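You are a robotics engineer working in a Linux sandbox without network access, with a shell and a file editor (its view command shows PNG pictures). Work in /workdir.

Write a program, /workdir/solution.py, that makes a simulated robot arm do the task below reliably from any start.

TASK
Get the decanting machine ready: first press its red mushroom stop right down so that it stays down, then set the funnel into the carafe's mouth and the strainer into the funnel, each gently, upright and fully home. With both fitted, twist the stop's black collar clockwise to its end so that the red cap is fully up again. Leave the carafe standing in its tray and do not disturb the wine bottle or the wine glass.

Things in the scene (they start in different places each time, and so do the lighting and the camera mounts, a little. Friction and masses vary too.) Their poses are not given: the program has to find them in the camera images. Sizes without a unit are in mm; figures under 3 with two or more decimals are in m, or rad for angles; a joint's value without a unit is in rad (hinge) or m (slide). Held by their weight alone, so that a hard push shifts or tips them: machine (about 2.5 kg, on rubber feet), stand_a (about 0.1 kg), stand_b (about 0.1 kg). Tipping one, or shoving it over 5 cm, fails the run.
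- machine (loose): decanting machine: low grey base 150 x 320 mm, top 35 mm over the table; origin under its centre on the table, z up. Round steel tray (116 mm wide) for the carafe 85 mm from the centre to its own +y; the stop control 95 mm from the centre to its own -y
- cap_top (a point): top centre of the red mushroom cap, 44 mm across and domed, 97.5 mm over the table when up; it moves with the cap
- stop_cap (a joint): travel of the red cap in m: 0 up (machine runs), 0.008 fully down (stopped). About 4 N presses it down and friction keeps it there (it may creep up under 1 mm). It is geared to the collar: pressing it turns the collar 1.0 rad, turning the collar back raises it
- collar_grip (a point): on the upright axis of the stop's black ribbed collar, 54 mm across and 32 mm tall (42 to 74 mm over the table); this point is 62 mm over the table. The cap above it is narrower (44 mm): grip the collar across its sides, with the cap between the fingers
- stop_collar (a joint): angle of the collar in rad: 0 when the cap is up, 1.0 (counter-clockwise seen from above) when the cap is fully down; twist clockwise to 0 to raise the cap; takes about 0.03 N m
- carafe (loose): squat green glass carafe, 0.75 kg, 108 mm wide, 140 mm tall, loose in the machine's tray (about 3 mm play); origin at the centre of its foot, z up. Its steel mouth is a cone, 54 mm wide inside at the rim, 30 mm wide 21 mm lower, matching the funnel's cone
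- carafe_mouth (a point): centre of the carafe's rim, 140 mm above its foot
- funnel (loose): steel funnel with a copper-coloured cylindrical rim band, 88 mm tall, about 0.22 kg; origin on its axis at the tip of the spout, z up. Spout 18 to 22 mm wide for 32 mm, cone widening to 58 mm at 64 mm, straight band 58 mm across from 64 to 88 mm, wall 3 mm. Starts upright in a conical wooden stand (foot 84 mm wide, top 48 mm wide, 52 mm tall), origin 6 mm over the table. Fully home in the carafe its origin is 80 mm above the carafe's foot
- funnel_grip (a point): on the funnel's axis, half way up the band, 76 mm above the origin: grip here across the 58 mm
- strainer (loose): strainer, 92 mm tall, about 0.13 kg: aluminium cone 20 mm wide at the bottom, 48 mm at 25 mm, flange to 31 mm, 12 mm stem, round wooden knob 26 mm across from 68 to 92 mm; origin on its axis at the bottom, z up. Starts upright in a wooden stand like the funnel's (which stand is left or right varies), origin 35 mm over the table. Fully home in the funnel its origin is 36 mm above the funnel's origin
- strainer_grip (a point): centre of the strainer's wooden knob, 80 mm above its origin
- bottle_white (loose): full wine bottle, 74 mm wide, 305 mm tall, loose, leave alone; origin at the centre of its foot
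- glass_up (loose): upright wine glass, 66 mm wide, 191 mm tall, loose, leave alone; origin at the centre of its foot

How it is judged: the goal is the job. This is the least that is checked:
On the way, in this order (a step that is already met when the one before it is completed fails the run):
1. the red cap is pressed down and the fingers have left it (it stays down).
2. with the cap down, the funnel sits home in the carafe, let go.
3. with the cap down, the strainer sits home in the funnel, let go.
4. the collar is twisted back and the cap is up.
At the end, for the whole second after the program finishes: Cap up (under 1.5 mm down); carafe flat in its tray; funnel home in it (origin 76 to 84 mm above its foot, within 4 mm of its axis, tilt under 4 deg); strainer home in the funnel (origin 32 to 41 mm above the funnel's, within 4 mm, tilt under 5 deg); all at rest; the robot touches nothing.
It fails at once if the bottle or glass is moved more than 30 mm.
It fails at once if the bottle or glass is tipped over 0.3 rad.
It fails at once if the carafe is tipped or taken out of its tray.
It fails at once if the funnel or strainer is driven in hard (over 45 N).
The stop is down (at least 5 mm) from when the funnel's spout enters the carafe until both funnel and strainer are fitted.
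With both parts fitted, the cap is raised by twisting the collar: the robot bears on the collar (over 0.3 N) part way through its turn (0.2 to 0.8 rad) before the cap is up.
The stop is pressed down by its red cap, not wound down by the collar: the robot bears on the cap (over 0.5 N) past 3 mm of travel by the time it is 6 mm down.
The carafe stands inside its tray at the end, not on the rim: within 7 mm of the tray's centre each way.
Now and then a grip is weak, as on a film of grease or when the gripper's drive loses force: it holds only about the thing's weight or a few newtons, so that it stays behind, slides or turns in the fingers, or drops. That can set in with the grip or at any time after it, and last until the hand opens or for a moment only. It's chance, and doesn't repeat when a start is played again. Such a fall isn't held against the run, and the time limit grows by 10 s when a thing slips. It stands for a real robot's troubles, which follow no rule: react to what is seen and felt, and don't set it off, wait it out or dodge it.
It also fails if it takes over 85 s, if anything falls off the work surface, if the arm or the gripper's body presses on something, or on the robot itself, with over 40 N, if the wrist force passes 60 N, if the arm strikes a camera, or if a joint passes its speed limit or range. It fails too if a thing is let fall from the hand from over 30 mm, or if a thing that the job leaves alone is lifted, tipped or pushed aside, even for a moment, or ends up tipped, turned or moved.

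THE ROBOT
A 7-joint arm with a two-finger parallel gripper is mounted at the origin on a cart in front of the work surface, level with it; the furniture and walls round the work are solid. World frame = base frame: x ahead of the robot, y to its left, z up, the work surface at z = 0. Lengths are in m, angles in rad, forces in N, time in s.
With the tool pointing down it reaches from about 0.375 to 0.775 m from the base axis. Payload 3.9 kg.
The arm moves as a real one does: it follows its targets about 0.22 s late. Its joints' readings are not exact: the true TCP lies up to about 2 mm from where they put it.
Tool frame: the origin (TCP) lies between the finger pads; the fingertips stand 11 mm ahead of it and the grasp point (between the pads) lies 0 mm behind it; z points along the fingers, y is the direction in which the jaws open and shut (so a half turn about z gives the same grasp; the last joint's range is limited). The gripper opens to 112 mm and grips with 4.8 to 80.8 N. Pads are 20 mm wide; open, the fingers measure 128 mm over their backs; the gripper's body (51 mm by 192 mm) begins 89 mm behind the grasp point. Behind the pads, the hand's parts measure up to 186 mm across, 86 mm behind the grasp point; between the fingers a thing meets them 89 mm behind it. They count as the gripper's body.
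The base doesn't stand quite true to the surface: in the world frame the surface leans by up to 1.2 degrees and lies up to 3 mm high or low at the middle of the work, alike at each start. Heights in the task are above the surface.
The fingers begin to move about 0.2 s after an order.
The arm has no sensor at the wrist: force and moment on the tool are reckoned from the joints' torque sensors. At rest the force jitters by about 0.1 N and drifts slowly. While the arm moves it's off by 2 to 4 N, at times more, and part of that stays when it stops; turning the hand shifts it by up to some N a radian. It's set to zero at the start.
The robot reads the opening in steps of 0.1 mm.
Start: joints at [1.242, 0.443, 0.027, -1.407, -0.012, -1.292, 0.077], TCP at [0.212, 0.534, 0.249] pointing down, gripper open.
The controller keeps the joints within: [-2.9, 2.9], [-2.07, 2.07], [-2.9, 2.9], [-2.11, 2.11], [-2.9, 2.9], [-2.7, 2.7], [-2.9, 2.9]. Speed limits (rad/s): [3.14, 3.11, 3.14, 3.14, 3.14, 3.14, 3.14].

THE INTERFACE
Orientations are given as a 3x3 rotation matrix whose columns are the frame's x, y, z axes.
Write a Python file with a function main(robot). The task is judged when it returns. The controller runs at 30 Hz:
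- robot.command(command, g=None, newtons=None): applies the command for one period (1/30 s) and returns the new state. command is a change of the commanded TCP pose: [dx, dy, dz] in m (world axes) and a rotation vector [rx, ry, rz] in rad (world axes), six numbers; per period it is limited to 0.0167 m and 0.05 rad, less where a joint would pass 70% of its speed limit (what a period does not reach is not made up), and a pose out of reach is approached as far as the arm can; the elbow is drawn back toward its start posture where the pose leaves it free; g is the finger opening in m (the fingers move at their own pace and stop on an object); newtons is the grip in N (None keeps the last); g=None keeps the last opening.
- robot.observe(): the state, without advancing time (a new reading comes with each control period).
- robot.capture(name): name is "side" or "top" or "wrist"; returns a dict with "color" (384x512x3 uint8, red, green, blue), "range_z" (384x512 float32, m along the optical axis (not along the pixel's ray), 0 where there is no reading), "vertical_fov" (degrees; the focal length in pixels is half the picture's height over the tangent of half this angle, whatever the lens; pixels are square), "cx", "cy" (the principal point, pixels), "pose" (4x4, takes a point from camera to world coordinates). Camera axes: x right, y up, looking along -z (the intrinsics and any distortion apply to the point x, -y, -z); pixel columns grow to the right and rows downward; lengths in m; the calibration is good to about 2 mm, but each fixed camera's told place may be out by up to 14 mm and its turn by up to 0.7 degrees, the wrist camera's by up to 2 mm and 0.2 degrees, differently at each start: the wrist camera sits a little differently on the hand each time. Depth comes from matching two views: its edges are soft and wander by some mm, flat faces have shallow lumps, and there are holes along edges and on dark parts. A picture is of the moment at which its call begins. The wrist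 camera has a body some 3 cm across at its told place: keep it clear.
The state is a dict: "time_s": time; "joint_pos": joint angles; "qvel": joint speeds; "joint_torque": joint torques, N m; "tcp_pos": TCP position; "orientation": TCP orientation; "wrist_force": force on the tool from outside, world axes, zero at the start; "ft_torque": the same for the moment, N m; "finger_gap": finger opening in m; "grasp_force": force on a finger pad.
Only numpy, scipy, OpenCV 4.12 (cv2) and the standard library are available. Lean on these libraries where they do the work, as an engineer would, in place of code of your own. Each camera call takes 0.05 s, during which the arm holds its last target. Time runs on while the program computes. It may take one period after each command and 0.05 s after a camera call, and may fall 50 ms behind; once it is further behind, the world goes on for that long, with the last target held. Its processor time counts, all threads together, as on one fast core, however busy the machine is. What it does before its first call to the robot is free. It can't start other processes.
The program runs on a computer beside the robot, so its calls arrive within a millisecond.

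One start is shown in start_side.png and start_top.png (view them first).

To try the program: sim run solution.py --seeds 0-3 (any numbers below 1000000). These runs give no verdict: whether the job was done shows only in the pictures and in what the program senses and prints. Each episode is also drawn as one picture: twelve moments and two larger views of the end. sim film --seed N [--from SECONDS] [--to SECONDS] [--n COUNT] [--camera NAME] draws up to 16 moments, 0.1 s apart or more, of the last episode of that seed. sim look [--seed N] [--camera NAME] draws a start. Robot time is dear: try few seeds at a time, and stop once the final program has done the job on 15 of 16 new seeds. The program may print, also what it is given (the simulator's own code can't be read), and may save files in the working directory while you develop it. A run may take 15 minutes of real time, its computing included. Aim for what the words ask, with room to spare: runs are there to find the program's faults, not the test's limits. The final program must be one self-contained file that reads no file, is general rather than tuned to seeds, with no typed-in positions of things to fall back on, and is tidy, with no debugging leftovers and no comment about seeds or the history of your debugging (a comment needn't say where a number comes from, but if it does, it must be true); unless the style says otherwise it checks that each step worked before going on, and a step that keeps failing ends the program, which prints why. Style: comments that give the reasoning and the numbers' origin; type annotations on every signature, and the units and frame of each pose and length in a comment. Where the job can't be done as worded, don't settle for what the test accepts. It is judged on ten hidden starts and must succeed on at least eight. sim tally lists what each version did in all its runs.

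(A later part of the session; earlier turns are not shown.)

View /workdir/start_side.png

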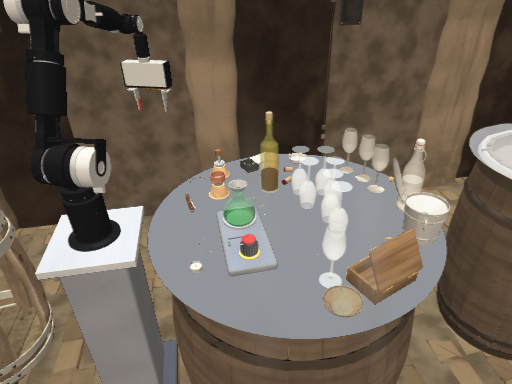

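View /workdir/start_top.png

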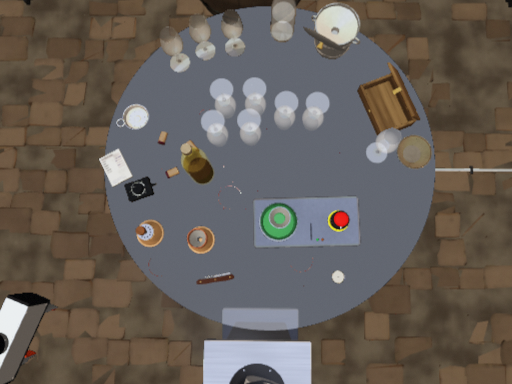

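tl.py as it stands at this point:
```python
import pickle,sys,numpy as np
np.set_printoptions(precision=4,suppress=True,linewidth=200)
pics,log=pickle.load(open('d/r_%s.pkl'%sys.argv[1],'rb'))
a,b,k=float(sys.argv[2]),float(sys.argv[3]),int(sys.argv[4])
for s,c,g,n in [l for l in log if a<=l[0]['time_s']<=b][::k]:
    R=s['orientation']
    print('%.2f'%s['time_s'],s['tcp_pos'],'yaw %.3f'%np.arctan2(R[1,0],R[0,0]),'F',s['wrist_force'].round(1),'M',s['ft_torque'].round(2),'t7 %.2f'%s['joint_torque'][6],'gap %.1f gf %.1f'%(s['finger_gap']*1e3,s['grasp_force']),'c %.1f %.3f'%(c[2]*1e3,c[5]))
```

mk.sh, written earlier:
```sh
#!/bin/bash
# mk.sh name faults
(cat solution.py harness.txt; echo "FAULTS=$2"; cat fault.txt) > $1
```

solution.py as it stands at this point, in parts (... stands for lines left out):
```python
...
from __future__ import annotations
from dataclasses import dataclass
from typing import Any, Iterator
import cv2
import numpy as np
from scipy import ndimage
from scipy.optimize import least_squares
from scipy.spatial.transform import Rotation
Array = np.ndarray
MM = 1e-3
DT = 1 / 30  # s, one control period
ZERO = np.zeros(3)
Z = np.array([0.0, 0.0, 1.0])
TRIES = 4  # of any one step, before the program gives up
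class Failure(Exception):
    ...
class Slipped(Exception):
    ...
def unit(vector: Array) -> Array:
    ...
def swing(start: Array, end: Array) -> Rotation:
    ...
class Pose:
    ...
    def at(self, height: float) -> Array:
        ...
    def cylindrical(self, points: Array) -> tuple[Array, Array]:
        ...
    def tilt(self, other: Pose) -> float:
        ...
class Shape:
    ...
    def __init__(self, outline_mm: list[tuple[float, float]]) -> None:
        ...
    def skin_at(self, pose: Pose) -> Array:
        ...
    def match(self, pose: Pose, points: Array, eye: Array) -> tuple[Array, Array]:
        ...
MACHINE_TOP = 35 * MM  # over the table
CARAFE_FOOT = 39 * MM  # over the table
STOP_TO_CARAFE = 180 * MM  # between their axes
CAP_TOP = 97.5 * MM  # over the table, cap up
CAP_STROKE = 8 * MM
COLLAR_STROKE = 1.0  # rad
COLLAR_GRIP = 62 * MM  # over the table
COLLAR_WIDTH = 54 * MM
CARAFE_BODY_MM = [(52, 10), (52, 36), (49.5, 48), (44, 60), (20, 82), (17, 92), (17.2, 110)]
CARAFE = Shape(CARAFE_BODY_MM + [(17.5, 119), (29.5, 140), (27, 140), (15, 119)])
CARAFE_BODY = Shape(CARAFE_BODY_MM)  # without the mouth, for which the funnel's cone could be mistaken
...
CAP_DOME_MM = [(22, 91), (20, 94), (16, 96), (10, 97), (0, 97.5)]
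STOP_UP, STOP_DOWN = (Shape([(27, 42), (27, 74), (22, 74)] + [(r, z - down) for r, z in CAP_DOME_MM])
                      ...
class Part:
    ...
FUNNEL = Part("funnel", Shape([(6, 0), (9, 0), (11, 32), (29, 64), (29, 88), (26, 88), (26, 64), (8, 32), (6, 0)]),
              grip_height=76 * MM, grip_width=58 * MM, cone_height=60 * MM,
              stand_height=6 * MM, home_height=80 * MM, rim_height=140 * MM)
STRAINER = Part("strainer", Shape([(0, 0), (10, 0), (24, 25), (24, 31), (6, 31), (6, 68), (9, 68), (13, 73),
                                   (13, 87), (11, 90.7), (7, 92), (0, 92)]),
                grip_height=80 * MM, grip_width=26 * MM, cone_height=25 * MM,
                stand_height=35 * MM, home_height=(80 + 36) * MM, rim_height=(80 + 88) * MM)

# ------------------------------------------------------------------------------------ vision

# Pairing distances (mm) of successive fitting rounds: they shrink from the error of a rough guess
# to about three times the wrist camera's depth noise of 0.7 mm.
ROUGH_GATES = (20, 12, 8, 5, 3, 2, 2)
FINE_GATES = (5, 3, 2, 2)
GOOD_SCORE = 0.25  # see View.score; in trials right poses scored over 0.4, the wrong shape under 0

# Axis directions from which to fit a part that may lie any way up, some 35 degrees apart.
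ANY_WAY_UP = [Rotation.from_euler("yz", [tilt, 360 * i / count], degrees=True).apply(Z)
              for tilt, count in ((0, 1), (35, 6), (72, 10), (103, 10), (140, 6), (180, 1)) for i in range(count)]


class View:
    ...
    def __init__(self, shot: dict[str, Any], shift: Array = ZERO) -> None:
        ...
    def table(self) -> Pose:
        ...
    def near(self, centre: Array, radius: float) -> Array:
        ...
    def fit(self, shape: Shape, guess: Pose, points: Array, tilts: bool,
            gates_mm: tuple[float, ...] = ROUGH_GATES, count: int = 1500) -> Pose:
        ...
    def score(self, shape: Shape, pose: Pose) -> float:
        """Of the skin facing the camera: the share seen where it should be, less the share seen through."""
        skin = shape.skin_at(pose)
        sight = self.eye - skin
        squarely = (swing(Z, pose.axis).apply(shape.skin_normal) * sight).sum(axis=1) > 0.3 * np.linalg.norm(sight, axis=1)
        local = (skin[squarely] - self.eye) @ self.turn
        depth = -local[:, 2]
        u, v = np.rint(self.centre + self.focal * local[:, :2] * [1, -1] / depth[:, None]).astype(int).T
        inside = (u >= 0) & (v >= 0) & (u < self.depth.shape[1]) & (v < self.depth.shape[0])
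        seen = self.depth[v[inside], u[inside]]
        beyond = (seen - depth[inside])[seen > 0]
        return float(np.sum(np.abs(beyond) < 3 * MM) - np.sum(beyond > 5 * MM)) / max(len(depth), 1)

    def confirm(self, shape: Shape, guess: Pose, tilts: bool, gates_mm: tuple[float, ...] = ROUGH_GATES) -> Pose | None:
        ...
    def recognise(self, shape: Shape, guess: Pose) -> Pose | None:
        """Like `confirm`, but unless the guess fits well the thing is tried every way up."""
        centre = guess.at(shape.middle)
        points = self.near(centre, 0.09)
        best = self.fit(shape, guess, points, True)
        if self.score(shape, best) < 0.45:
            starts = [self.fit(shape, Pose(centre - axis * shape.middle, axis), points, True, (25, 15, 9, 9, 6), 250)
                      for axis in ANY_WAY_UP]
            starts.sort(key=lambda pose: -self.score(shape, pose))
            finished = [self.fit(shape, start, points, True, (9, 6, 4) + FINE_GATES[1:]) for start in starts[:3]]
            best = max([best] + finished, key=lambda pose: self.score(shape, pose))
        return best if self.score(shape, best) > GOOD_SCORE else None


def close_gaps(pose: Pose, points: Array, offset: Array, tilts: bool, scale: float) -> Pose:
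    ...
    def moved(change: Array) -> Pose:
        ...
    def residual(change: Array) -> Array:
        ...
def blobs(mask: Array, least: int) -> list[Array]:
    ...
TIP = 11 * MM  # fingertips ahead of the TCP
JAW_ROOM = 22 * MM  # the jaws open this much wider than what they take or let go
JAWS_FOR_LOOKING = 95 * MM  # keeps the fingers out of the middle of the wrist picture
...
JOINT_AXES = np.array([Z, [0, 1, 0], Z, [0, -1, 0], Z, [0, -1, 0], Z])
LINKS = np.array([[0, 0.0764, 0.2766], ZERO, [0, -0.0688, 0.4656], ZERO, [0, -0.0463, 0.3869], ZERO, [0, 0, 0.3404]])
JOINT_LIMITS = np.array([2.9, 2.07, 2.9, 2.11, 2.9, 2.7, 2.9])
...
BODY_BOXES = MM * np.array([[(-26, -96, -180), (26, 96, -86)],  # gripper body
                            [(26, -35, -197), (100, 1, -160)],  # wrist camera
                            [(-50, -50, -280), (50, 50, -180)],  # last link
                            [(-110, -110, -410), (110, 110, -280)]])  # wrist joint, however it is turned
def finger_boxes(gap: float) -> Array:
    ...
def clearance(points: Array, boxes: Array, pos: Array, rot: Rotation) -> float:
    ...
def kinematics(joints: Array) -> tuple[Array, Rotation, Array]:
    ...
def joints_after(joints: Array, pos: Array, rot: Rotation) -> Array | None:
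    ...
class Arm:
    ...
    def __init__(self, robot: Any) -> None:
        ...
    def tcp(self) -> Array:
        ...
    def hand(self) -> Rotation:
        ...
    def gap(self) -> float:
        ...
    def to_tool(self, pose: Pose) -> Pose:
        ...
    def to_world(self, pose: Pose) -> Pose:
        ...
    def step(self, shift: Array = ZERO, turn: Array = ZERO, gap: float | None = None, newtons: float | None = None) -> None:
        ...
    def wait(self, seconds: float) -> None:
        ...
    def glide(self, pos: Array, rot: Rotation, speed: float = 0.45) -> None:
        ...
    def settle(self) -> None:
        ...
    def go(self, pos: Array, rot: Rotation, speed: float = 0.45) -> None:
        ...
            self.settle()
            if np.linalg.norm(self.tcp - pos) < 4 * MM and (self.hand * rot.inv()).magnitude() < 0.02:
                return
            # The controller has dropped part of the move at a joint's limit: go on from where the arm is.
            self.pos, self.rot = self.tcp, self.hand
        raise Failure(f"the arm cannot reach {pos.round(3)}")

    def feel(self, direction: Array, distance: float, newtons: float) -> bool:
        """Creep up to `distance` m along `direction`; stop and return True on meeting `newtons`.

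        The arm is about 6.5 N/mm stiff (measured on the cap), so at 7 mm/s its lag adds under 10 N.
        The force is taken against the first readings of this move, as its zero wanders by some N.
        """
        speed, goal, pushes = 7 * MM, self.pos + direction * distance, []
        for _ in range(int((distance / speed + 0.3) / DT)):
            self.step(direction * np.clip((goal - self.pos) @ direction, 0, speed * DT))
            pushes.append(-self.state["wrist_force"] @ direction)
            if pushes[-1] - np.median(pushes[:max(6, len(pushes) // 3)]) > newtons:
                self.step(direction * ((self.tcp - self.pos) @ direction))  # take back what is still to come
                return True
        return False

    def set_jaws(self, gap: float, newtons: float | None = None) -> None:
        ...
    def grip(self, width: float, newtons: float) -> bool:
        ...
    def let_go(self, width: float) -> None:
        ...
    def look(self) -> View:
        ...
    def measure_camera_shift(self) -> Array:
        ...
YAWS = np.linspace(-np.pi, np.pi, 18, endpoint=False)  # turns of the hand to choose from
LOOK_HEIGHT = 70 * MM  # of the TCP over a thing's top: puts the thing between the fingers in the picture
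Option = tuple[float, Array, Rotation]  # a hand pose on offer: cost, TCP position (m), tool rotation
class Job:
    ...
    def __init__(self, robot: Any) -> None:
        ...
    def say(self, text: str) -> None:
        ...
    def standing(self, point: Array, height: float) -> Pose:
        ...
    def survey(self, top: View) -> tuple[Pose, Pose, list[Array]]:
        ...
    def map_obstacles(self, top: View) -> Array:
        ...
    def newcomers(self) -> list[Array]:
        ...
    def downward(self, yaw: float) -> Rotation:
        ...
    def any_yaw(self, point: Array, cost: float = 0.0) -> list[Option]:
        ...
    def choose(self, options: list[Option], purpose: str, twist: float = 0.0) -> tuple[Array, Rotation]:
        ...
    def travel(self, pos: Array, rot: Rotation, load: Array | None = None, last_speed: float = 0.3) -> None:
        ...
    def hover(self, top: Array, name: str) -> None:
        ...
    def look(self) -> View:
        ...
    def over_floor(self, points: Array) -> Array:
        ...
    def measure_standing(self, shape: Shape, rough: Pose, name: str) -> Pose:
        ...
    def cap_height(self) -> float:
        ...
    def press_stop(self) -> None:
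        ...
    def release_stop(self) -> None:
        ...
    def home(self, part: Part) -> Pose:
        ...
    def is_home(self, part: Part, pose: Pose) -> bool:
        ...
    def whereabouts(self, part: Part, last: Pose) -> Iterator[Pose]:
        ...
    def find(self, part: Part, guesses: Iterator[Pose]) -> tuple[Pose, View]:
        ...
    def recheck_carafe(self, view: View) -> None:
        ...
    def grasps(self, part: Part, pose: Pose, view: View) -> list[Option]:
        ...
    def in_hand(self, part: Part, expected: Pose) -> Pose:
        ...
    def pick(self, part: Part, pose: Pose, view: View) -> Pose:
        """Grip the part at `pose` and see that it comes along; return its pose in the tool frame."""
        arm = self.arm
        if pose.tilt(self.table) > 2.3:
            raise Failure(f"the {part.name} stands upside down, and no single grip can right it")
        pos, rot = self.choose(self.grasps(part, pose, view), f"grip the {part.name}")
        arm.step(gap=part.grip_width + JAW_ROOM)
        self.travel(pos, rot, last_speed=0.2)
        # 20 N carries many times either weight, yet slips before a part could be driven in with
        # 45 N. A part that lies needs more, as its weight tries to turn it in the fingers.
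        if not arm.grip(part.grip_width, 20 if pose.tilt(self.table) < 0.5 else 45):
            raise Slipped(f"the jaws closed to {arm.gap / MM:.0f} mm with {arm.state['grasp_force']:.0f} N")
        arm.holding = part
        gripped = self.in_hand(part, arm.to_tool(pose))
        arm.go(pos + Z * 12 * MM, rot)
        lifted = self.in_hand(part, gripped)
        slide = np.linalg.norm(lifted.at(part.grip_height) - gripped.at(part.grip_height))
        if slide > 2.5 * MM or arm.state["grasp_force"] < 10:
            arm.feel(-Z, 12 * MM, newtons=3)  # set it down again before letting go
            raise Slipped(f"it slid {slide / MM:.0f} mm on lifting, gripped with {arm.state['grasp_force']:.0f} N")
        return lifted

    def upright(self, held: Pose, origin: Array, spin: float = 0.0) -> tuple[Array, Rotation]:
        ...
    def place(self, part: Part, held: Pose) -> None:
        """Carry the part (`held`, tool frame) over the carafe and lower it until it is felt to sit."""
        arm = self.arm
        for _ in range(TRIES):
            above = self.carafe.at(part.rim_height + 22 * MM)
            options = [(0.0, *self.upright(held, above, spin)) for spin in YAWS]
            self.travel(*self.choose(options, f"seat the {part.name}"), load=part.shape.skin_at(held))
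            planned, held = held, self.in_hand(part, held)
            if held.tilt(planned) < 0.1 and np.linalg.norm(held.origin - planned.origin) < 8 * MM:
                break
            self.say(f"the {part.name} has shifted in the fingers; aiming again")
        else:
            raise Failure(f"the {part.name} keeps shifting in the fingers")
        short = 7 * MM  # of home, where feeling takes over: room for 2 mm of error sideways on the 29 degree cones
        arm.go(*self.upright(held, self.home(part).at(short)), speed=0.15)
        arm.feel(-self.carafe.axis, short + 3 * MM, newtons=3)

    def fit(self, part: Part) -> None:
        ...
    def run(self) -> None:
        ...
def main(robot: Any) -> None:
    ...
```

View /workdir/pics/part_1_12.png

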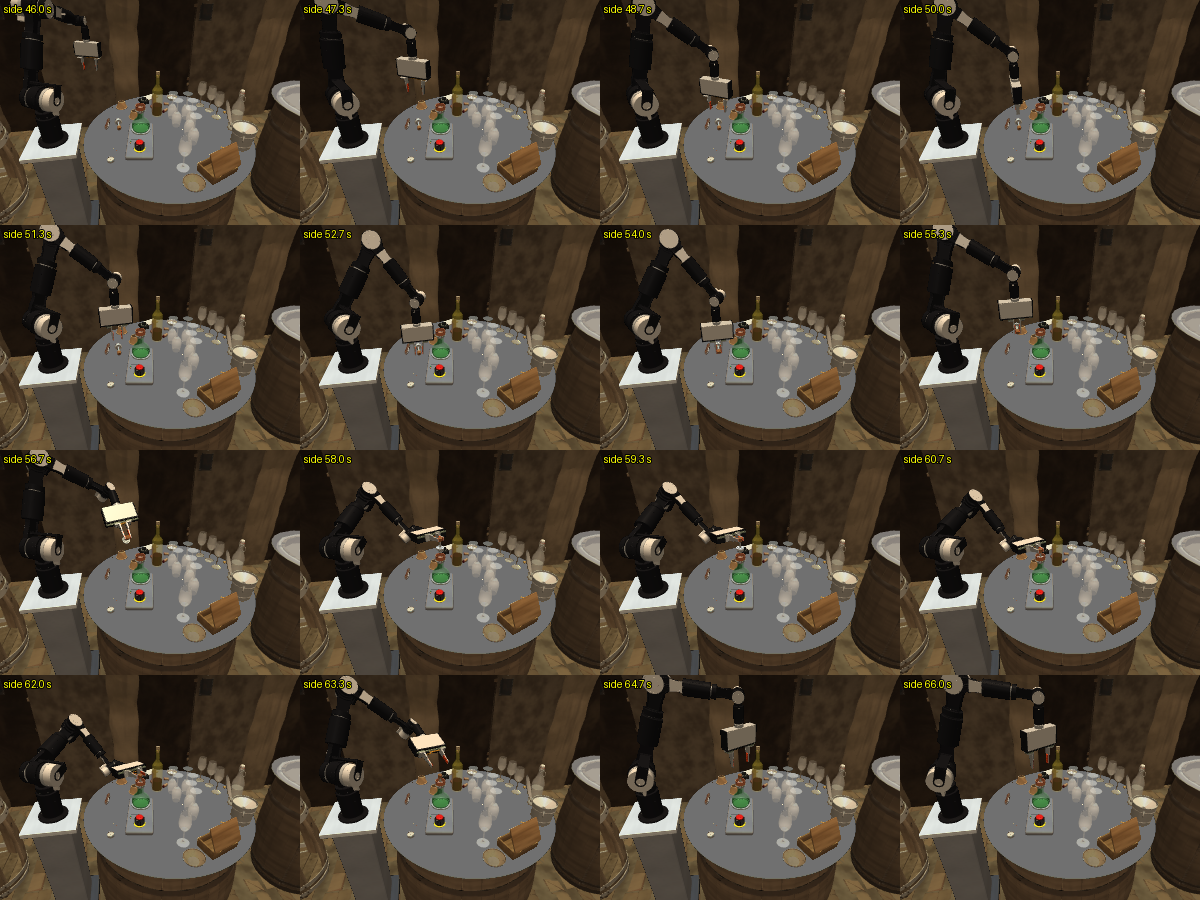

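```bash
cd /workdir; cat > a8.py <<'E'
import pickle,glob,time
import solution
from solution import *
solution.GOOD_SCORE=-9
np.set_printoptions(precision=1,suppress=True,linewidth=200)
def V(p):
    class R:
        def observe(s): return p[2]
        def capture(s,n): return p[1]
    a=Arm.__new__(Arm);a.robot=R();a.camera_shift=ZERO
    v=a.look();tb=v.table();v.valid&=tb.cylindrical(v.cloud)[1]>.004
    return v,tb,p[2]
for key in (371072,372906,385573,368843):
    pics,log=pickle.load(open(f'd/r_{key}.pkl','rb'))
    P=[p for p in pics if p[0]=='wrist' and p[2]['grasp_force']<1 and 10<p[2]['time_s']<40 and p[2]['finger_gap']>.06]
    for p in P:
        v,tb,s=V(p);g=s['tcp_pos']-tb.axis*((s['tcp_pos']-tb.origin)@tb.axis);o=''
        for pt in (FUNNEL,STRAINER):
            h=pt.stand_height if s['tcp_pos'][2]<.215 else pt.home_height+.039
            q=v.recognise(pt.shape,Pose(g+h*tb.axis,tb.axis)); o+=' %s %.2f tilt %.0f'%(pt.name,v.score(pt.shape,q),np.degrees(q.tilt(tb)))
        # empty stands seen elsewhere in the picture
        print(key,'%.1f'%s['time_s'],(s['tcp_pos']*1e3).round(),o)
    T=np.array([l[0]['tcp_pos'] for l in log]);gf=np.array([l[0]['grasp_force'] for l in log]);F=np.array([l[0]['wrist_force'] for l in log])
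    lab,n=ndimage.label(gf>15)
    for i in range(1,n+1):
        idx=np.where(lab==i)[0]
        if len(idx)<100: continue
        t=T[idx];d=t-t[3];up=[np.hypot(*d[(d[:,2]>a)&(d[:,2]<b)&(np.arange(len(d))<len(d)/2)][:,:2].T).max()*1e3 for a,b in((-1,.013),(.013,.03),(.03,.05))]
        d=t-t[-3];dn=[np.hypot(*d[(d[:,2]>a)&(d[:,2]<b)&(np.arange(len(d))>len(d)/2)][:,:2].T).max()*1e3 for a,b in((-1,.008),(.008,.02),(.02,.04))]
        print('   up',np.array(up),'down',np.array(dn),'seat force',(F[idx[-25:],2].max()-np.median(F[idx[-40:-20],2])).round(1))
pics,log=pickle.load(open('d/r_368843.pkl','rb'))
for p in pics:
    if p[0]=='wrist' and (29<p[2]['time_s']+.6<30 or 45<p[2]['time_s']<46):
        v,tb,s=V(p)
        for pt in (FUNNEL,STRAINER):
            q=v.recognise(pt.shape,Pose(np.array([.5175,.1585,pt.stand_height]),tb.axis)); print('empty stand',pt.name,round(v.score(pt.shape,q),2),np.degrees(q.tilt(tb)).round())
E
OMP_NUM_THREADS=1 OPENBLAS_NUM_THREADS=1 python3 a8.py
```

```text
371072 11.2 [505. -28. 227.]  funnel -0.08 tilt 3 strainer -0.16 tilt 80
371072 13.9 [430. 318. 163.]  funnel 0.75 tilt 0 strainer 0.09 tilt 62
371072 25.3 [508. -30. 276.]  funnel 0.78 tilt 0 strainer 0.07 tilt 64
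371072 27.4 [446. 146. 196.]  funnel 0.22 tilt 171 strainer 0.48 tilt 1
371072 36.7 [508. -30. 315.]  funnel 0.10 tilt 31 strainer 0.53 tilt 1
371072 39.1 [ 533. -207.  165.]  funnel 0.21 tilt 178 strainer 0.28 tilt 129
371072 39.1 [ 533. -207.  165.]  funnel 0.26 tilt 176 strainer 0.25 tilt 129
371072 39.2 [ 533. -208.  165.]  funnel 0.26 tilt 177 strainer 0.28 tilt 127
   up [3.8 0.9 0.7] down [1.1 1.5 1.6] seat force 12.1
   up [1.1 0.3 0.8] down [0.9 1.4 1.3] seat force 9.1
372906 11.6 [536. -78. 229.]  funnel -0.08 tilt 3 strainer -0.10 tilt 78
372906 14.7 [424. 345. 166.]  funnel 0.74 tilt 0 strainer 0.04 tilt 65
372906 25.1 [541. -78. 276.]  funnel 0.74 tilt 1 strainer -0.03 tilt 61
372906 27.5 [443. 146. 198.]  funnel 0.22 tilt 169 strainer 0.54 tilt 1
372906 37.2 [541. -79. 316.]  funnel 0.11 tilt 32 strainer 0.55 tilt 0
372906 39.5 [ 565. -257.  167.]  funnel 0.24 tilt 177 strainer 0.25 tilt 129
372906 39.5 [ 565. -257.  166.]  funnel 0.18 tilt 99 strainer 0.24 tilt 129
372906 39.5 [ 565. -257.  166.]  funnel 0.26 tilt 177 strainer 0.26 tilt 127
   up [0.9 0.6 0.7] down [1.6 1.  1. ] seat force 9.7
   up [0.9 0.4 0.9] down [1.5 1.3 1.3] seat force 9.7
385573 11.5 [568. -78. 228.]  funnel -0.08 tilt 1 strainer -0.11 tilt 79
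385573 13.9 [476. 175. 163.]  funnel 0.79 tilt 0 strainer 0.03 tilt 69
385573 23.6 [572. -85. 275.]  funnel 0.70 tilt 0 strainer 0.01 tilt 64
385573 26.5 [452. 337. 197.]  funnel 0.21 tilt 169 strainer 0.53 tilt 1
385573 36.5 [573. -85. 315.]  funnel 0.16 tilt 138 strainer 0.59 tilt 1
385573 38.8 [ 539. -263.  165.]  funnel 0.22 tilt 178 strainer 0.35 tilt 132
385573 38.9 [ 539. -263.  165.]  funnel 0.25 tilt 177 strainer 0.35 tilt 132
385573 38.9 [ 539. -263.  165.]  funnel 0.09 tilt 77 strainer 0.27 tilt 128
   up [2.  0.2 0.4] down [1.  0.7 0.6] seat force 11.0
   up [0.8 0.4 0.4] down [0.4 0.8 0.8] seat force 9.7
368843 11.5 [524. -63. 226.]  funnel -0.09 tilt 1 strainer -0.14 tilt 79
368843 13.7 [517. 158. 161.]  funnel 0.78 tilt 1 strainer -0.06 tilt 67
368843 22.3 [528. -65. 275.]  funnel -0.11 tilt 1 strainer -0.23 tilt 78
368843 29.2 [521.  79. 139.]  funnel 0.46 tilt 73 strainer -0.22 tilt 33
   up [1.3 0.3 0.2] down [0.8 0.7 1.1] seat force 4.2
   up [1.  0.7 0.8] down [0.7 0.9 0.3] seat force 6.4
empty stand funnel -0.03 60.0
empty stand strainer -0.65 100.0
empty stand funnel 0.26 151.0
empty stand strainer 0.42 47.0
```

```bash
cd /workdir; python3 tl.py 371072 14.0 17.6 2 | cut -c1-150; python3 - <<'E'
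s=open('/workdir/solution.py').read()
s=s.replace('''        return float(np.sum(np.abs(beyond) < 3 * MM) - np.sum(beyond > 5 * MM)) / max(len(depth), 1)
''','''        wrong = (beyond > 5 * MM) | ((beyond < -3 * MM) & (beyond > -12 * MM))
        return float(np.sum(np.abs(beyond) < 3 * MM) - np.sum(wrong)) / max(len(depth), 1)
''')
open('/workdir/solution.py','w').write(s)
E
OMP_NUM_THREADS=1 OPENBLAS_NUM_THREADS=1 python3 a8.py | grep -v "  up"
```

```text
14.02 [0.4304 0.3184 0.1631] yaw 1.047 F [ 1.2  3.2 -2. ] M [ 0.08 -0.16 -0.2 ] t7 -0.71 gap 94.9 gf 0.0 c 0.0 0.000
14.08 [0.4307 0.3187 0.1634] yaw 1.047 F [ 0.8  3.3 -2.2] M [ 0.09 -0.17 -0.24] t7 -0.74 gap 94.9 gf 0.0 c 0.0 0.000
14.15 [0.4309 0.3189 0.1635] yaw 1.047 F [ 0.8  3.1 -2.2] M [ 0.1  -0.19 -0.21] t7 -0.70 gap 94.9 gf 0.0 c 0.0 -0.008
14.22 [0.431  0.319  0.1636] yaw 1.046 F [ 1.   3.2 -2.2] M [ 0.07 -0.17 -0.22] t7 -0.30 gap 90.8 gf 0.0 c 0.0 -0.016
14.28 [0.4311 0.3191 0.1637] yaw 1.040 F [ 0.8  2.7 -1.8] M [ 0.07 -0.14 -0.16] t7 0.39 gap 83.8 gf 0.0 c 0.0 -0.024
14.35 [0.4312 0.3191 0.1638] yaw 1.022 F [ 1.4  2.7 -1.7] M [ 0.07 -0.13 -0.13] t7 0.45 gap 80.9 gf 0.0 c 0.0 -0.033
14.42 [0.4313 0.319  0.1638] yaw 0.992 F [ 1.7  2.  -2.4] M [ 0.07 -0.19 -0.11] t7 0.55 gap 80.2 gf 0.0 c 0.0 -0.041
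14.48 [0.4315 0.3189 0.1638] yaw 0.948 F [ 1.3  3.5 -1.7] M [ 0.05 -0.13 -0.25] t7 0.43 gap 80.1 gf 0.0 c 0.0 -0.042
14.55 [0.4316 0.3188 0.1638] yaw 0.890 F [ 0.6  3.2 -1.8] M [ 0.06 -0.15 -0.24] t7 0.46 gap 80.1 gf 0.0 c 0.0 -0.042
14.62 [0.4318 0.3186 0.1638] yaw 0.823 F [ 1.4  3.8 -1.8] M [ 0.03 -0.14 -0.29] t7 0.42 gap 80.1 gf 0.0 c 0.0 -0.042
14.68 [0.432  0.3185 0.1638] yaw 0.748 F [ 0.1  3.7 -0.6] M [ 0.02 -0.05 -0.31] t7 0.42 gap 80.1 gf 0.0 c 0.0 -0.037
14.75 [0.4323 0.3183 0.1637] yaw 0.671 F [ 0.2  2.2 -1.8] M [ 0.01 -0.15 -0.2 ] t7 0.54 gap 80.1 gf 0.0 c 0.0 -0.029
14.82 [0.4325 0.3182 0.1637] yaw 0.596 F [-0.9  2.7 -1.6] M [ 0.   -0.13 -0.23] t7 0.46 gap 80.1 gf 0.0 c 0.0 -0.020
14.88 [0.4328 0.318  0.1637] yaw 0.527 F [-1.5  3.8 -3. ] M [-0.04 -0.24 -0.33] t7 0.33 gap 80.1 gf 0.0 c 0.0 -0.012
14.95 [0.433  0.3179 0.1637] yaw 0.470 F [-1.5  4.4 -1.7] M [-0.02 -0.13 -0.35] t7 0.25 gap 80.1 gf 0.0 c 0.0 -0.004
15.02 [0.4331 0.3179 0.1637] yaw 0.425 F [-2.1  4.5 -1.9] M [-0.04 -0.14 -0.38] t7 0.21 gap 80.1 gf 0.0 c -3.1 0.000
15.08 [0.433  0.3177 0.1633] yaw 0.395 F [-1.6  3.6 -1. ] M [-0.03 -0.11 -0.29] t7 0.26 gap 80.1 gf 0.0 c -6.2 0.000
15.15 [0.4337 0.3183 0.1619] yaw 0.376 F [-2.   3.3  1.2] M [-0.02  0.12 -0.29] t7 0.23 gap 80.1 gf 0.0 c -6.2 0.000
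15.22 [0.4356 0.3199 0.1575] yaw 0.364 F [-1.3  5.1  1.8] M [ 0.06  0.   -0.34] t7 0.16 gap 80.1 gf 0.0 c -6.2 0.000
15.28 [0.4353 0.3198 0.1486] yaw 0.358 F [-1.5  5.1  1.8] M [ 0.03  0.14 -0.38] t7 0.12 gap 80.1 gf 0.0 c -6.2 0.000
15.35 [0.4348 0.3192 0.1378] yaw 0.354 F [-2.5  4.7  0.2] M [-0.01  0.01 -0.35] t7 0.16 gap 80.1 gf 0.0 c -6.2 0.000
15.42 [0.4348 0.319  0.1263] yaw 0.352 F [-0.4  4.5 -1. ] M [-0.02 -0.08 -0.35] t7 0.14 gap 80.1 gf 0.0 c -4.7 0.000
15.48 [0.4349 0.3187 0.1145] yaw 0.351 F [-1.   5.1 -0.8] M [-0.01 -0.07 -0.39] t7 0.10 gap 80.1 gf 0.0 c -1.6 0.000
15.55 [0.4347 0.3183 0.1035] yaw 0.350 F [-1.1  5.3 -1.2] M [-0.01 -0.05 -0.41] t7 0.04 gap 80.1 gf 0.0 c 0.0 0.000
15.62 [0.4341 0.3179 0.0949] yaw 0.350 F [-1.4  5.3 -1.5] M [-0.02 -0.05 -0.42] t7 0.03 gap 80.1 gf 0.0 c 0.0 0.000
15.68 [0.4331 0.3183 0.0893] yaw 0.351 F [-2.2  5.1 -2.7] M [-0.03 -0.13 -0.38] t7 0.17 gap 80.1 gf 0.0 c 0.0 0.000
15.75 [0.4326 0.3186 0.0864] yaw 0.352 F [-1.2  4.6 -1.3] M [-0.01 -0.08 -0.36] t7 0.15 gap 80.1 gf 0.0 c 0.0 0.000
15.82 [0.4326 0.3186 0.085 ] yaw 0.351 F [-1.   5.  -0.6] M [-0.01 -0.01 -0.39] t7 0.11 gap 80.1 gf 0.0 c 0.0 0.000
15.88 [0.4326 0.3185 0.0844] yaw 0.350 F [-0.6  4.8 -0.3] M [-0.01 -0.01 -0.39] t7 0.10 gap 80.1 gf 0.0 c 0.0 0.000
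15.95 [0.4327 0.3183 0.084 ] yaw 0.349 F [-0.4  5.1 -0.4] M [-0.02 -0.04 -0.44] t7 0.08 gap 80.1 gf 0.0 c 0.0 0.000
16.02 [0.4326 0.3182 0.0837] yaw 0.348 F [-0.2  5.1 -0.9] M [-0.03 -0.05 -0.42] t7 0.08 gap 80.1 gf 0.0 c 0.0 0.000
16.08 [0.4325 0.3181 0.0834] yaw 0.347 F [-0.3  4.7 -0.9] M [-0.02 -0.07 -0.41] t7 0.10 gap 80.1 gf 0.0 c 0.0 0.000
16.15 [0.4323 0.3181 0.0832] yaw 0.347 F [-0.5  4.5 -1. ] M [-0.02 -0.08 -0.37] t7 0.12 gap 80.1 gf 0.0 c 0.0 0.000
16.22 [0.4323 0.3181 0.083 ] yaw 0.347 F [-0.8  4.4 -0.9] M [-0.   -0.06 -0.34] t7 0.15 gap 80.1 gf 0.0 c 0.0 0.000
16.28 [0.4325 0.3178 0.083 ] yaw 0.347 F [-0.7  4.3 -0.7] M [-0.02 -0.06 -0.36] t7 0.16 gap 80.1 gf 0.0 c 0.0 0.000
16.35 [0.4325 0.3176 0.0829] yaw 0.348 F [-0.8  4.5 -0.8] M [-0.03 -0.08 -0.34] t7 0.14 gap 75.8 gf 0.0 c 0.0 0.000
16.42 [0.4325 0.3175 0.0828] yaw 0.348 F [-0.9  4.5 -0.7] M [-0.02 -0.04 -0.34] t7 0.14 gap 68.4 gf 0.0 c 0.0 0.000
16.48 [0.4326 0.3175 0.0827] yaw 0.348 F [-1.   4.6 -0.7] M [-0.02 -0.06 -0.36] t7 0.14 gap 60.3 gf 0.0 c 0.0 0.000
16.55 [0.4326 0.3175 0.0826] yaw 0.349 F [-1.1  4.8  0.7] M [ 0.03 -0.01 -0.38] t7 0.24 gap 57.5 gf 20.0 c 0.0 0.000
16.67 [0.4327 0.3176 0.0826] yaw 0.349 F [-1.3  4.9  2.8] M [ 0.06  0.08 -0.37] t7 0.13 gap 57.5 gf 20.0 c 0.7 0.000
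16.73 [0.4327 0.3176 0.0826] yaw 0.349 F [-1.4  5.1  4.1] M [ 0.09  0.14 -0.39] t7 0.12 gap 57.5 gf 20.0 c 2.2 0.000
16.80 [0.4328 0.3176 0.0826] yaw 0.349 F [-1.8  5.2  5. ] M [ 0.11  0.19 -0.35] t7 0.13 gap 57.5 gf 20.0 c 2.2 0.000
16.87 [0.4327 0.3176 0.0826] yaw 0.349 F [-1.3  6.   4.9] M [ 0.34  0.15 -0.38] t7 0.14 gap 57.5 gf 20.0 c 0.7 0.000
16.93 [0.4314 0.3165 0.0832] yaw 0.349 F [-0.5  4.9 -3.9] M [ 0.1  -0.13 -0.38] t7 0.14 gap 57.5 gf 20.0 c 0.0 0.000
17.00 [0.4301 0.3152 0.085 ] yaw 0.349 F [-1.5  3.9 -4. ] M [ 0.01 -0.11 -0.32] t7 0.19 gap 57.5 gf 20.0 c 0.0 0.000
17.07 [0.4302 0.3151 0.0877] yaw 0.349 F [-1.   4.7 -3.6] M [-0.06 -0.09 -0.39] t7 0.11 gap 57.5 gf 20.0 c 0.0 0.000
17.13 [0.431  0.3158 0.0902] yaw 0.349 F [-0.6  5.9 -3.2] M [-0.01 -0.11 -0.47] t7 0.03 gap 57.5 gf 20.0 c 0.0 0.000
17.20 [0.4317 0.3164 0.0919] yaw 0.349 F [-1.2  5.4 -3.5] M [-0.   -0.13 -0.41] t7 0.09 gap 57.5 gf 20.0 c 0.0 0.000
17.27 [0.432  0.3167 0.093 ] yaw 0.349 F [-1.2  5.4 -3.9] M [-0.04 -0.13 -0.4 ] t7 0.08 gap 57.5 gf 20.0 c 0.0 0.000
17.33 [0.4322 0.3169 0.0936] yaw 0.349 F [-1.1  5.3 -3.8] M [-0.05 -0.11 -0.42] t7 0.08 gap 57.5 gf 20.0 c 0.0 0.000
17.40 [0.4323 0.317  0.094 ] yaw 0.349 F [-1.   5.3 -4.3] M [-0.04 -0.13 -0.41] t7 0.10 gap 57.5 gf 20.0 c 0.0 0.000
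17.47 [0.4324 0.3171 0.0943] yaw 0.349 F [-1.2  5.3 -4.2] M [-0.04 -0.13 -0.42] t7 0.09 gap 57.5 gf 20.0 c 0.0 0.000
17.58 [0.4325 0.3172 0.0946] yaw 0.349 F [-1.3  5.3 -4. ] M [-0.03 -0.13 -0.41] t7 0.08 gap 57.5 gf 20.0 c 2.0 0.000
371072 11.2 [505. -28. 227.]  funnel -0.08 tilt 3 strainer -0.33 tilt 78
371072 13.9 [430. 318. 163.]  funnel 0.68 tilt 0 strainer -0.07 tilt 62
371072 25.3 [508. -30. 276.]  funnel 0.74 tilt 0 strainer -0.10 tilt 64
371072 27.4 [446. 146. 196.]  funnel 0.06 tilt 163 strainer 0.45 tilt 1
371072 36.7 [508. -30. 315.]  funnel 0.02 tilt 31 strainer 0.50 tilt 1
371072 39.1 [ 533. -207.  165.]  funnel 0.14 tilt 178 strainer 0.21 tilt 125
371072 39.1 [ 533. -207.  165.]  funnel 0.08 tilt 32 strainer 0.18 tilt 122
371072 39.2 [ 533. -208.  165.]  funnel 0.07 tilt 33 strainer 0.22 tilt 127
372906 11.6 [536. -78. 229.]  funnel -0.08 tilt 3 strainer -0.28 tilt 79
372906 14.7 [424. 345. 166.]  funnel 0.71 tilt 0 strainer -0.12 tilt 65
372906 25.1 [541. -78. 276.]  funnel 0.70 tilt 1 strainer -0.17 tilt 65
372906 27.5 [443. 146. 198.]  funnel 0.10 tilt 163 strainer 0.51 tilt 1
372906 37.2 [541. -79. 316.]  funnel 0.02 tilt 32 strainer 0.50 tilt 0
372906 39.5 [ 565. -257.  167.]  funnel 0.21 tilt 177 strainer 0.20 tilt 129
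372906 39.5 [ 565. -257.  166.]  funnel 0.05 tilt 99 strainer 0.20 tilt 2
372906 39.5 [ 565. -257.  166.]  funnel -0.04 tilt 27 strainer 0.20 tilt 130
385573 11.5 [568. -78. 228.]  funnel -0.08 tilt 1 strainer -0.28 tilt 79
385573 13.9 [476. 175. 163.]  funnel 0.76 tilt 0 strainer -0.12 tilt 67
385573 23.6 [572. -85. 275.]  funnel 0.67 tilt 0 strainer -0.15 tilt 67
385573 26.5 [452. 337. 197.]  funnel 0.07 tilt 165 strainer 0.50 tilt 1
385573 36.5 [573. -85. 315.]  funnel 0.08 tilt 138 strainer 0.57 tilt 1
385573 38.8 [ 539. -263.  165.]  funnel 0.15 tilt 178 strainer 0.22 tilt 132
385573 38.9 [ 539. -263.  165.]  funnel 0.18 tilt 177 strainer 0.23 tilt 132
385573 38.9 [ 539. -263.  165.]  funnel 0.02 tilt 31 strainer 0.21 tilt 128
368843 11.5 [524. -63. 226.]  funnel -0.09 tilt 1 strainer -0.31 tilt 79
368843 13.7 [517. 158. 161.]  funnel 0.75 tilt 1 strainer -0.22 tilt 67
368843 22.3 [528. -65. 275.]  funnel -0.11 tilt 1 strainer -0.37 tilt 78
368843 29.2 [521.  79. 139.]  funnel 0.44 tilt 73 strainer -0.40 tilt 33
empty stand funnel -0.1 73.0
empty stand strainer -0.65 100.0
empty stand funnel 0.17 152.0
empty stand strainer 0.37 47.0
```

```bash
cd /workdir; cat > a9.py <<'E'
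exec(open('a8.py').read().split('for key')[0])
pics,log=pickle.load(open('d/r_368843.pkl','rb'))
ims=[]
for p in pics:
    if p[0]=='wrist' and (45<p[2]['time_s']<46 or 29<p[2]['time_s']<30):
        v,tb,s=V(p)
        pt=STRAINER if s['time_s']>40 else FUNNEL
        q=v.recognise(pt.shape,Pose(np.array([.5175,.1585,pt.stand_height]) if pt is STRAINER else np.array([.52,.078,-.02]),tb.axis))
        im=p[1]['color'][...,::-1].copy();L=(pt.shape.skin_at(q)-v.eye)@v.turn
        for u,w in np.rint(v.centre+v.focal*L[:,:2]*[1,-1]/-L[:,2:]).astype(int)[::3]: cv2.circle(im,(int(u),int(w)),0,(0,255,0))
        ims.append(im);print(q.origin*1e3,v.score(pt.shape,q))
cv2.imwrite('m.png',cv2.resize(np.hstack(ims),None,fx=1.5,fy=1.5))
E
python3 a9.py
```

View /workdir/m.png

```text
[530.8  24.8   5.8] 0.4430604982206406
[513.2 188.3  -1.5] 0.36830357142857145
```

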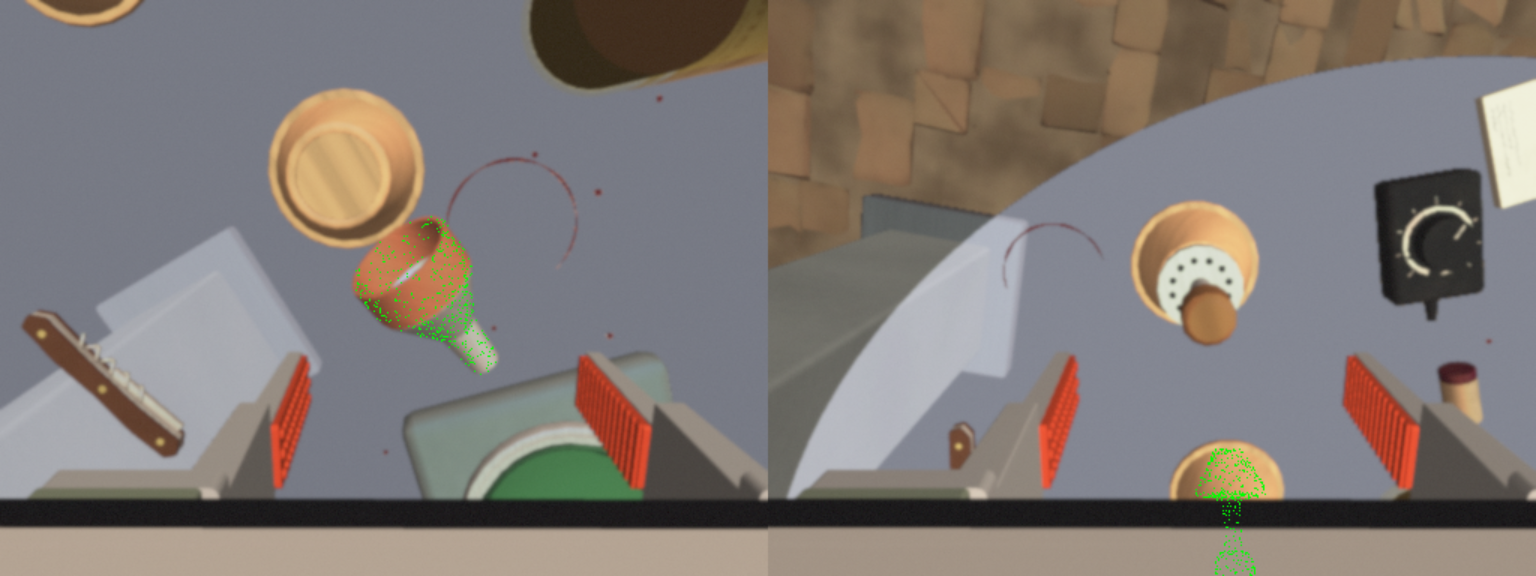

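```bash
cd /workdir; python3 - <<'E'
s=open('/workdir/solution.py').read()
def rep(a,b):
    global s
    assert s.count(a)==1,a
    s=s.replace(a,b)
rep('''        """Of the skin facing the camera: the share seen where it should be, less the share seen through."""''',
'''        """Of the skin that faces the camera: the share seen where it should be, less the share that cannot be there.

        That is skin which the camera sees through, or which lies buried just behind a surface.
        Skin further behind something may merely be hidden, and counts neither way.
        """''')
rep("GOOD_SCORE = 0.25  # see View.score; in trials right poses scored over 0.4, the wrong shape under 0",
    "GOOD_SCORE = 0.27  # see View.score; in trials a part scored over 0.4, other things in full view under 0.25")
rep("if self.score(shape, best) < 0.45:","if self.score(shape, best) < 0.42:")
rep('''        arm.go(pos + Z * 12 * MM, rot)
''','''        # Slowly: on a quick reversal joint friction throws the hand some 3 mm sideways, into the stand.
        arm.go(pos + Z * 12 * MM, rot, speed=0.018)
''')
rep("def feel(self, direction: Array, distance: float, newtons: float) -> bool:","def feel(self, direction: Array, distance: float, newtons: float, speed: float = 7 * MM) -> None:")
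rep('''"""Creep up to `distance` m along `direction`; stop and return True on meeting `newtons`.''','''"""Creep up to `distance` m along `direction` at `speed` m/s; stop on meeting `newtons`.''')
rep("speed, goal, pushes = 7 * MM, self.pos + direction * distance, []","goal, pushes = self.pos + direction * distance, []")
rep('''to come
                return True
        return False
''','''to come
                return
''')
rep("short + 3 * MM, newtons=3)","short + 3 * MM, newtons=3, speed=4.5 * MM)")
rep("short = 7 * MM ","short = 6 * MM ")
rep("if held.tilt(planned) < 0.1 and np.linalg.norm(held.origin - planned.origin) < 8 * MM:","if held.tilt(planned) < 0.1:  # small shifts are made up on the way down")
rep("has shifted in the fingers","has turned in the fingers");rep("keeps shifting","keeps turning")
rep("            above = self.carafe.at(part.rim_height + 22 * MM)\n","            above = self.carafe.at(part.rim_height + 25 * MM)  # more than a part can slide and still be held\n")
open('/workdir/solution.py','w').write(s)
E
cat >> fault.txt <<'E'
_cf=View.confirm
def _c(self,shape,guess,tilts,gates_mm=ROUGH_GATES):
    p=_cf(self,shape,guess,tilts,gates_mm); print('   confirm %.0f'%(shape.top*1e3),p and '%.2f'%self.score(shape,p)); return p
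View.confirm=_c
E
./mk.sh f1.py '[(57.5,"z>.03",.012,10),(53.8,"t>.3",.003,200)]'; sim run f1.py --seeds 13
./mk.sh f2.py '[(57.5,"z>.06",.0006,3),(25,"h>.12 and vz<-.001",.02,10)]'; sim run f2.py --seeds 14
./mk.sh f3.py '[(57.5,"h>.13",.012,10)]'; sim run f3.py --seeds 15
./mk.sh f4.py '[(25,"z>.09",.02,10)]'; sim run f4.py --seeds 16
```

```text
seed 13: ran (66.57 s)
  peaks (forces smoothed over 0.04 s; joint_speed as a share of its limit): {'wrist_N': 15.2, 'joint_speed': 0.36}
  printed:
       confirm 98 0.54
      9.7 s  cap pressed: it is 7.8 mm down
       confirm 140 0.58
       guess [0.5156 0.1774 0.0491] 11.5
       found funnel [0.5135 0.1771 0.0053] [ 0.0108 -0.0051  0.9999] 0.70 13.7
       in hand [-0.0007  0.0002 -0.0011] [ 0.0004 -0.0008 -1.    ] 16.9
       in hand [-0.0002  0.0004  0.0117] [ 0.0027 -0.0031 -1.    ] 18.0
     18.4 s  bad grip on the funnel: it slid 13 mm on lifting, gripped with 20 N
       guess [0.5139 0.1769 0.0493] 19.4
       found funnel [0.5132 0.177  0.0051] [ 0.0082 -0.012   0.9999] 0.74 20.1
       in hand [-0.0004  0.0003 -0.0002] [-0.0009  0.0101 -0.9999] 21.9
       in hand [-0.0003  0.0004 -0.0001] [-0.0028  0.0068 -1.    ] 23.0
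       FAULT at 23.4 [0.5135 0.1762 0.1173]
     24.2 s  bad grip on the funnel: it fell out of the fingers
       guess [0.5136 0.1764 0.0491] 25.5
       found funnel [0.5075 0.1697 0.0068] [0.0791 0.097  0.9921] 0.71 27.4
       in hand [-0.0002  0.0003  0.0006] [ 0.0817 -0.0883 -0.9927] 28.9
       in hand [-0.0007  0.0003  0.0122] [ 0.0547 -0.0063 -0.9985] 30.0
     31.0 s  bad grip on the funnel: it slid 12 mm on lifting, gripped with 11 N
       guess [0.511  0.1739 0.0505] 32.0
       found funnel [0.5082 0.1758 0.0059] [0.0631 0.0121 0.9979] 0.74 32.6
       in hand [-0.0008  0.0003  0.0002] [ 0.0435  0.0006 -0.9991] 34.4
       in hand [-0.0008  0.0002  0.0002] [ 0.051  -0.0068 -0.9987] 35.5
       confirm 110 0.47
       in hand [-0.0009  0.0002  0.0001] [ 0.0495 -0.0011 -0.9988] 38.3
       guess [ 0.5627 -0.0398  0.1615] 41.9
       confirm 110 0.47
       found funnel [ 0.562  -0.0392  0.1176] [ 0.0003 -0.0057  1.    ] 0.68 42.6
     42.6 s  funnel seated 0.6 mm off the axis, +0.1 mm in height, tilted 0.1 deg
       guess [0.4236 0.3217 0.0797] 42.6
       found strainer [0.4255 0.3288 0.035 ] [0.0052 0.0037 1.    ] 0.48 45.5
       in hand [0.0005 0.0001 0.    ] [ 0.0142  0.0067 -0.9999] 47.1
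       in hand [0.0003 0.0003 0.    ] [ 0.0079  0.0075 -0.9999] 48.2
       confirm 110 0.45
       in hand [0.0003 0.0001 0.0001] [ 0.0013  0.0034 -1.    ] 51.4
       guess [ 0.5626 -0.0402  0.1994] 55.3
       confirm 110 0.45
       found strainer [ 0.5627 -0.0403  0.1544] [-0.0048  0.0039  1.    ] 0.52 56.0
     56.0 s  strainer seated 0.3 mm off the axis, +1.0 mm in height, tilted 0.6 deg
       confirm 90 0.67
       FAULT at 60.8 [ 0.5402 -0.2165  0.0595]
     65.2 s  collar twisted: the cap is -0.1 mm down
     65.2 s  the machine is ready
    key 396930
seed 13 drawn, picture: /workdir/pics/film_19_13.png
1 run
seed 14: ran (29.52 s, 0.68 s of it while the program computed)
  peaks (forces smoothed over 0.04 s; joint_speed as a share of its limit): {'wrist_N': 14.15, 'joint_speed': 0.35}
  printed:
       confirm 98 0.56
      9.8 s  cap pressed: it is 7.9 mm down
       confirm 140 0.58
       guess [0.4733 0.1558 0.0499] 11.5
       found funnel [0.4782 0.1566 0.0054] [-0.0029 -0.0027  1.    ] 0.66 13.9
       in hand [ 0.0001 -0.     -0.0002] [-0.0009 -0.004  -1.    ] 16.7
       in hand [ 0.0002 -0.0001  0.    ] [-0.0055 -0.0068 -1.    ] 17.8
       FAULT at 18.4 [0.478  0.157  0.1503]
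     18.8 s  bad grip on the funnel: it fell out of the fingers
       guess [0.478  0.1565 0.0494] 20.1
       guess [0.4426 0.0674 0.0255] 24.8
       found funnel [0.4483 0.0704 0.0877] [-0.0005  0.0041 -1.    ] 0.65 27.8
    Giving up: the funnel stands upside down, and no single grip can right it
    key 370862
seed 14 drawn, picture: /workdir/pics/film_20_14.png
1 run
seed 15: ran (45.16 s, 0.06 s of it while the program computed)
  peaks (forces smoothed over 0.04 s; joint_speed as a share of its limit): {'wrist_N': 15.55, 'joint_speed': 0.35}
  printed:
       confirm 98 0.60
      9.9 s  cap pressed: it is 7.9 mm down
       confirm 140 0.60
       guess [0.476  0.1712 0.051 ] 11.7
       found funnel [0.4762 0.1765 0.0076] [ 0.0133 -0.0098  0.9999] 0.67 14.0
       in hand [0.0005 0.0002 0.0009] [-0.0029 -0.     -1.    ] 15.6
       in hand [0.0006 0.0002 0.0009] [-0.0019 -0.0004 -1.    ] 16.7
       FAULT at 18.4 [0.5281 0.0497 0.2866]
     19.1 s  bad grip on the funnel: it fell out of the fingers
       guess [ 0.5608 -0.0432  0.163 ] 20.4
       confirm 110 0.50
       found funnel [ 0.5599 -0.0447  0.1192] [0.0247 0.0006 0.9997] 0.70 21.5
     21.5 s  funnel seated 0.8 mm off the axis, +0.0 mm in height, tilted 1.2 deg
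       guess [0.4504 0.344  0.0825] 21.5
       found strainer [0.4549 0.3527 0.0368] [-0.0047  0.008   1.    ] 0.47 24.3
       in hand [0.0012 0.0006 0.0004] [ 0.0031  0.0095 -0.9999] 25.9
       in hand [0.0012 0.0003 0.0004] [ 0.0071  0.0099 -0.9999] 27.0
       confirm 110 0.48
       in hand [0.0013 0.0002 0.0004] [ 0.0007  0.0074 -1.    ] 30.1
       guess [ 0.5621 -0.0449  0.2016] 34.0
       confirm 110 0.50
       found strainer [ 0.561  -0.0445  0.1559] [ 0.0128 -0.0101  0.9999] 0.58 34.8
     34.8 s  strainer seated 0.4 mm off the axis, +0.7 mm in height, tilted 0.7 deg
       confirm 90 0.62
     43.8 s  collar twisted: the cap is -0.0 mm down
     43.8 s  the machine is ready
    key 380443
seed 15 drawn, picture: /workdir/pics/film_21_15.png
1 run
seed 16: ran (59.85 s)
  peaks (forces smoothed over 0.04 s; joint_speed as a share of its limit): {'wrist_N': 16.81, 'joint_speed': 0.36}
  printed:
       confirm 98 0.57
     10.0 s  cap pressed: it is 7.9 mm down
       confirm 140 0.54
       guess [0.4405 0.1699 0.0503] 11.8
       found funnel [0.444  0.1681 0.0069] [ 0.0112 -0.0066  0.9999] 0.73 14.2
       in hand [0.0001 0.0002 0.0005] [-0.005   0.0058 -1.    ] 15.9
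       in hand [0.0002 0.     0.0005] [-0.0062  0.0045 -1.    ] 17.0
       confirm 110 0.48
       in hand [0.0001 0.0001 0.0005] [-0.0058  0.0063 -1.    ] 19.8
       guess [ 0.5406 -0.0682  0.1627] 23.9
       confirm 110 0.51
       found funnel [ 0.5412 -0.069   0.119 ] [-0.0079  0.0048  1.    ] 0.65 24.7
     24.7 s  funnel seated 0.6 mm off the axis, +0.5 mm in height, tilted 0.7 deg
       guess [0.4299 0.3362 0.0816] 24.7
       found strainer [0.4307 0.3403 0.0365] [0.0068 0.0132 0.9999] 0.48 27.7
       in hand [0.0005 0.0002 0.0004] [ 0.0115  0.0161 -0.9998] 29.3
       in hand [0.0004 0.0004 0.0003] [ 0.0093  0.0141 -0.9999] 30.4
       FAULT at 31.1 [0.4321 0.3416 0.2178]
     31.9 s  bad grip on the strainer: it fell out of the fingers
       guess [0.431  0.3283 0.0902] 36.2
       found strainer [0.4301 0.3437 0.0373] [ 0.0352 -0.1877  0.9816] 0.55 38.3
       in hand [0.0002 0.0002 0.0007] [-0.1406  0.1188 -0.9829] 40.0
       in hand [0.0002 0.0003 0.0008] [-0.1311  0.1182 -0.9843] 41.0
       confirm 110 0.57
       in hand [0.0003 0.0004 0.0008] [-0.1443  0.1195 -0.9823] 44.1
       guess [ 0.5412 -0.0684  0.2012] 48.3
       confirm 110 0.46
       found strainer [ 0.5409 -0.0685  0.1553] [ 0.0056 -0.0092  0.9999] 0.52 49.5
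     49.5 s  strainer seated 0.1 mm off the axis, +0.7 mm in height, tilted 0.4 deg
       confirm 90 0.64
     58.5 s  collar twisted: the cap is 0.1 mm down
     58.5 s  the machine is ready
    key 362698
seed 16 drawn, picture: /workdir/pics/film_22_16.png
1 run
```

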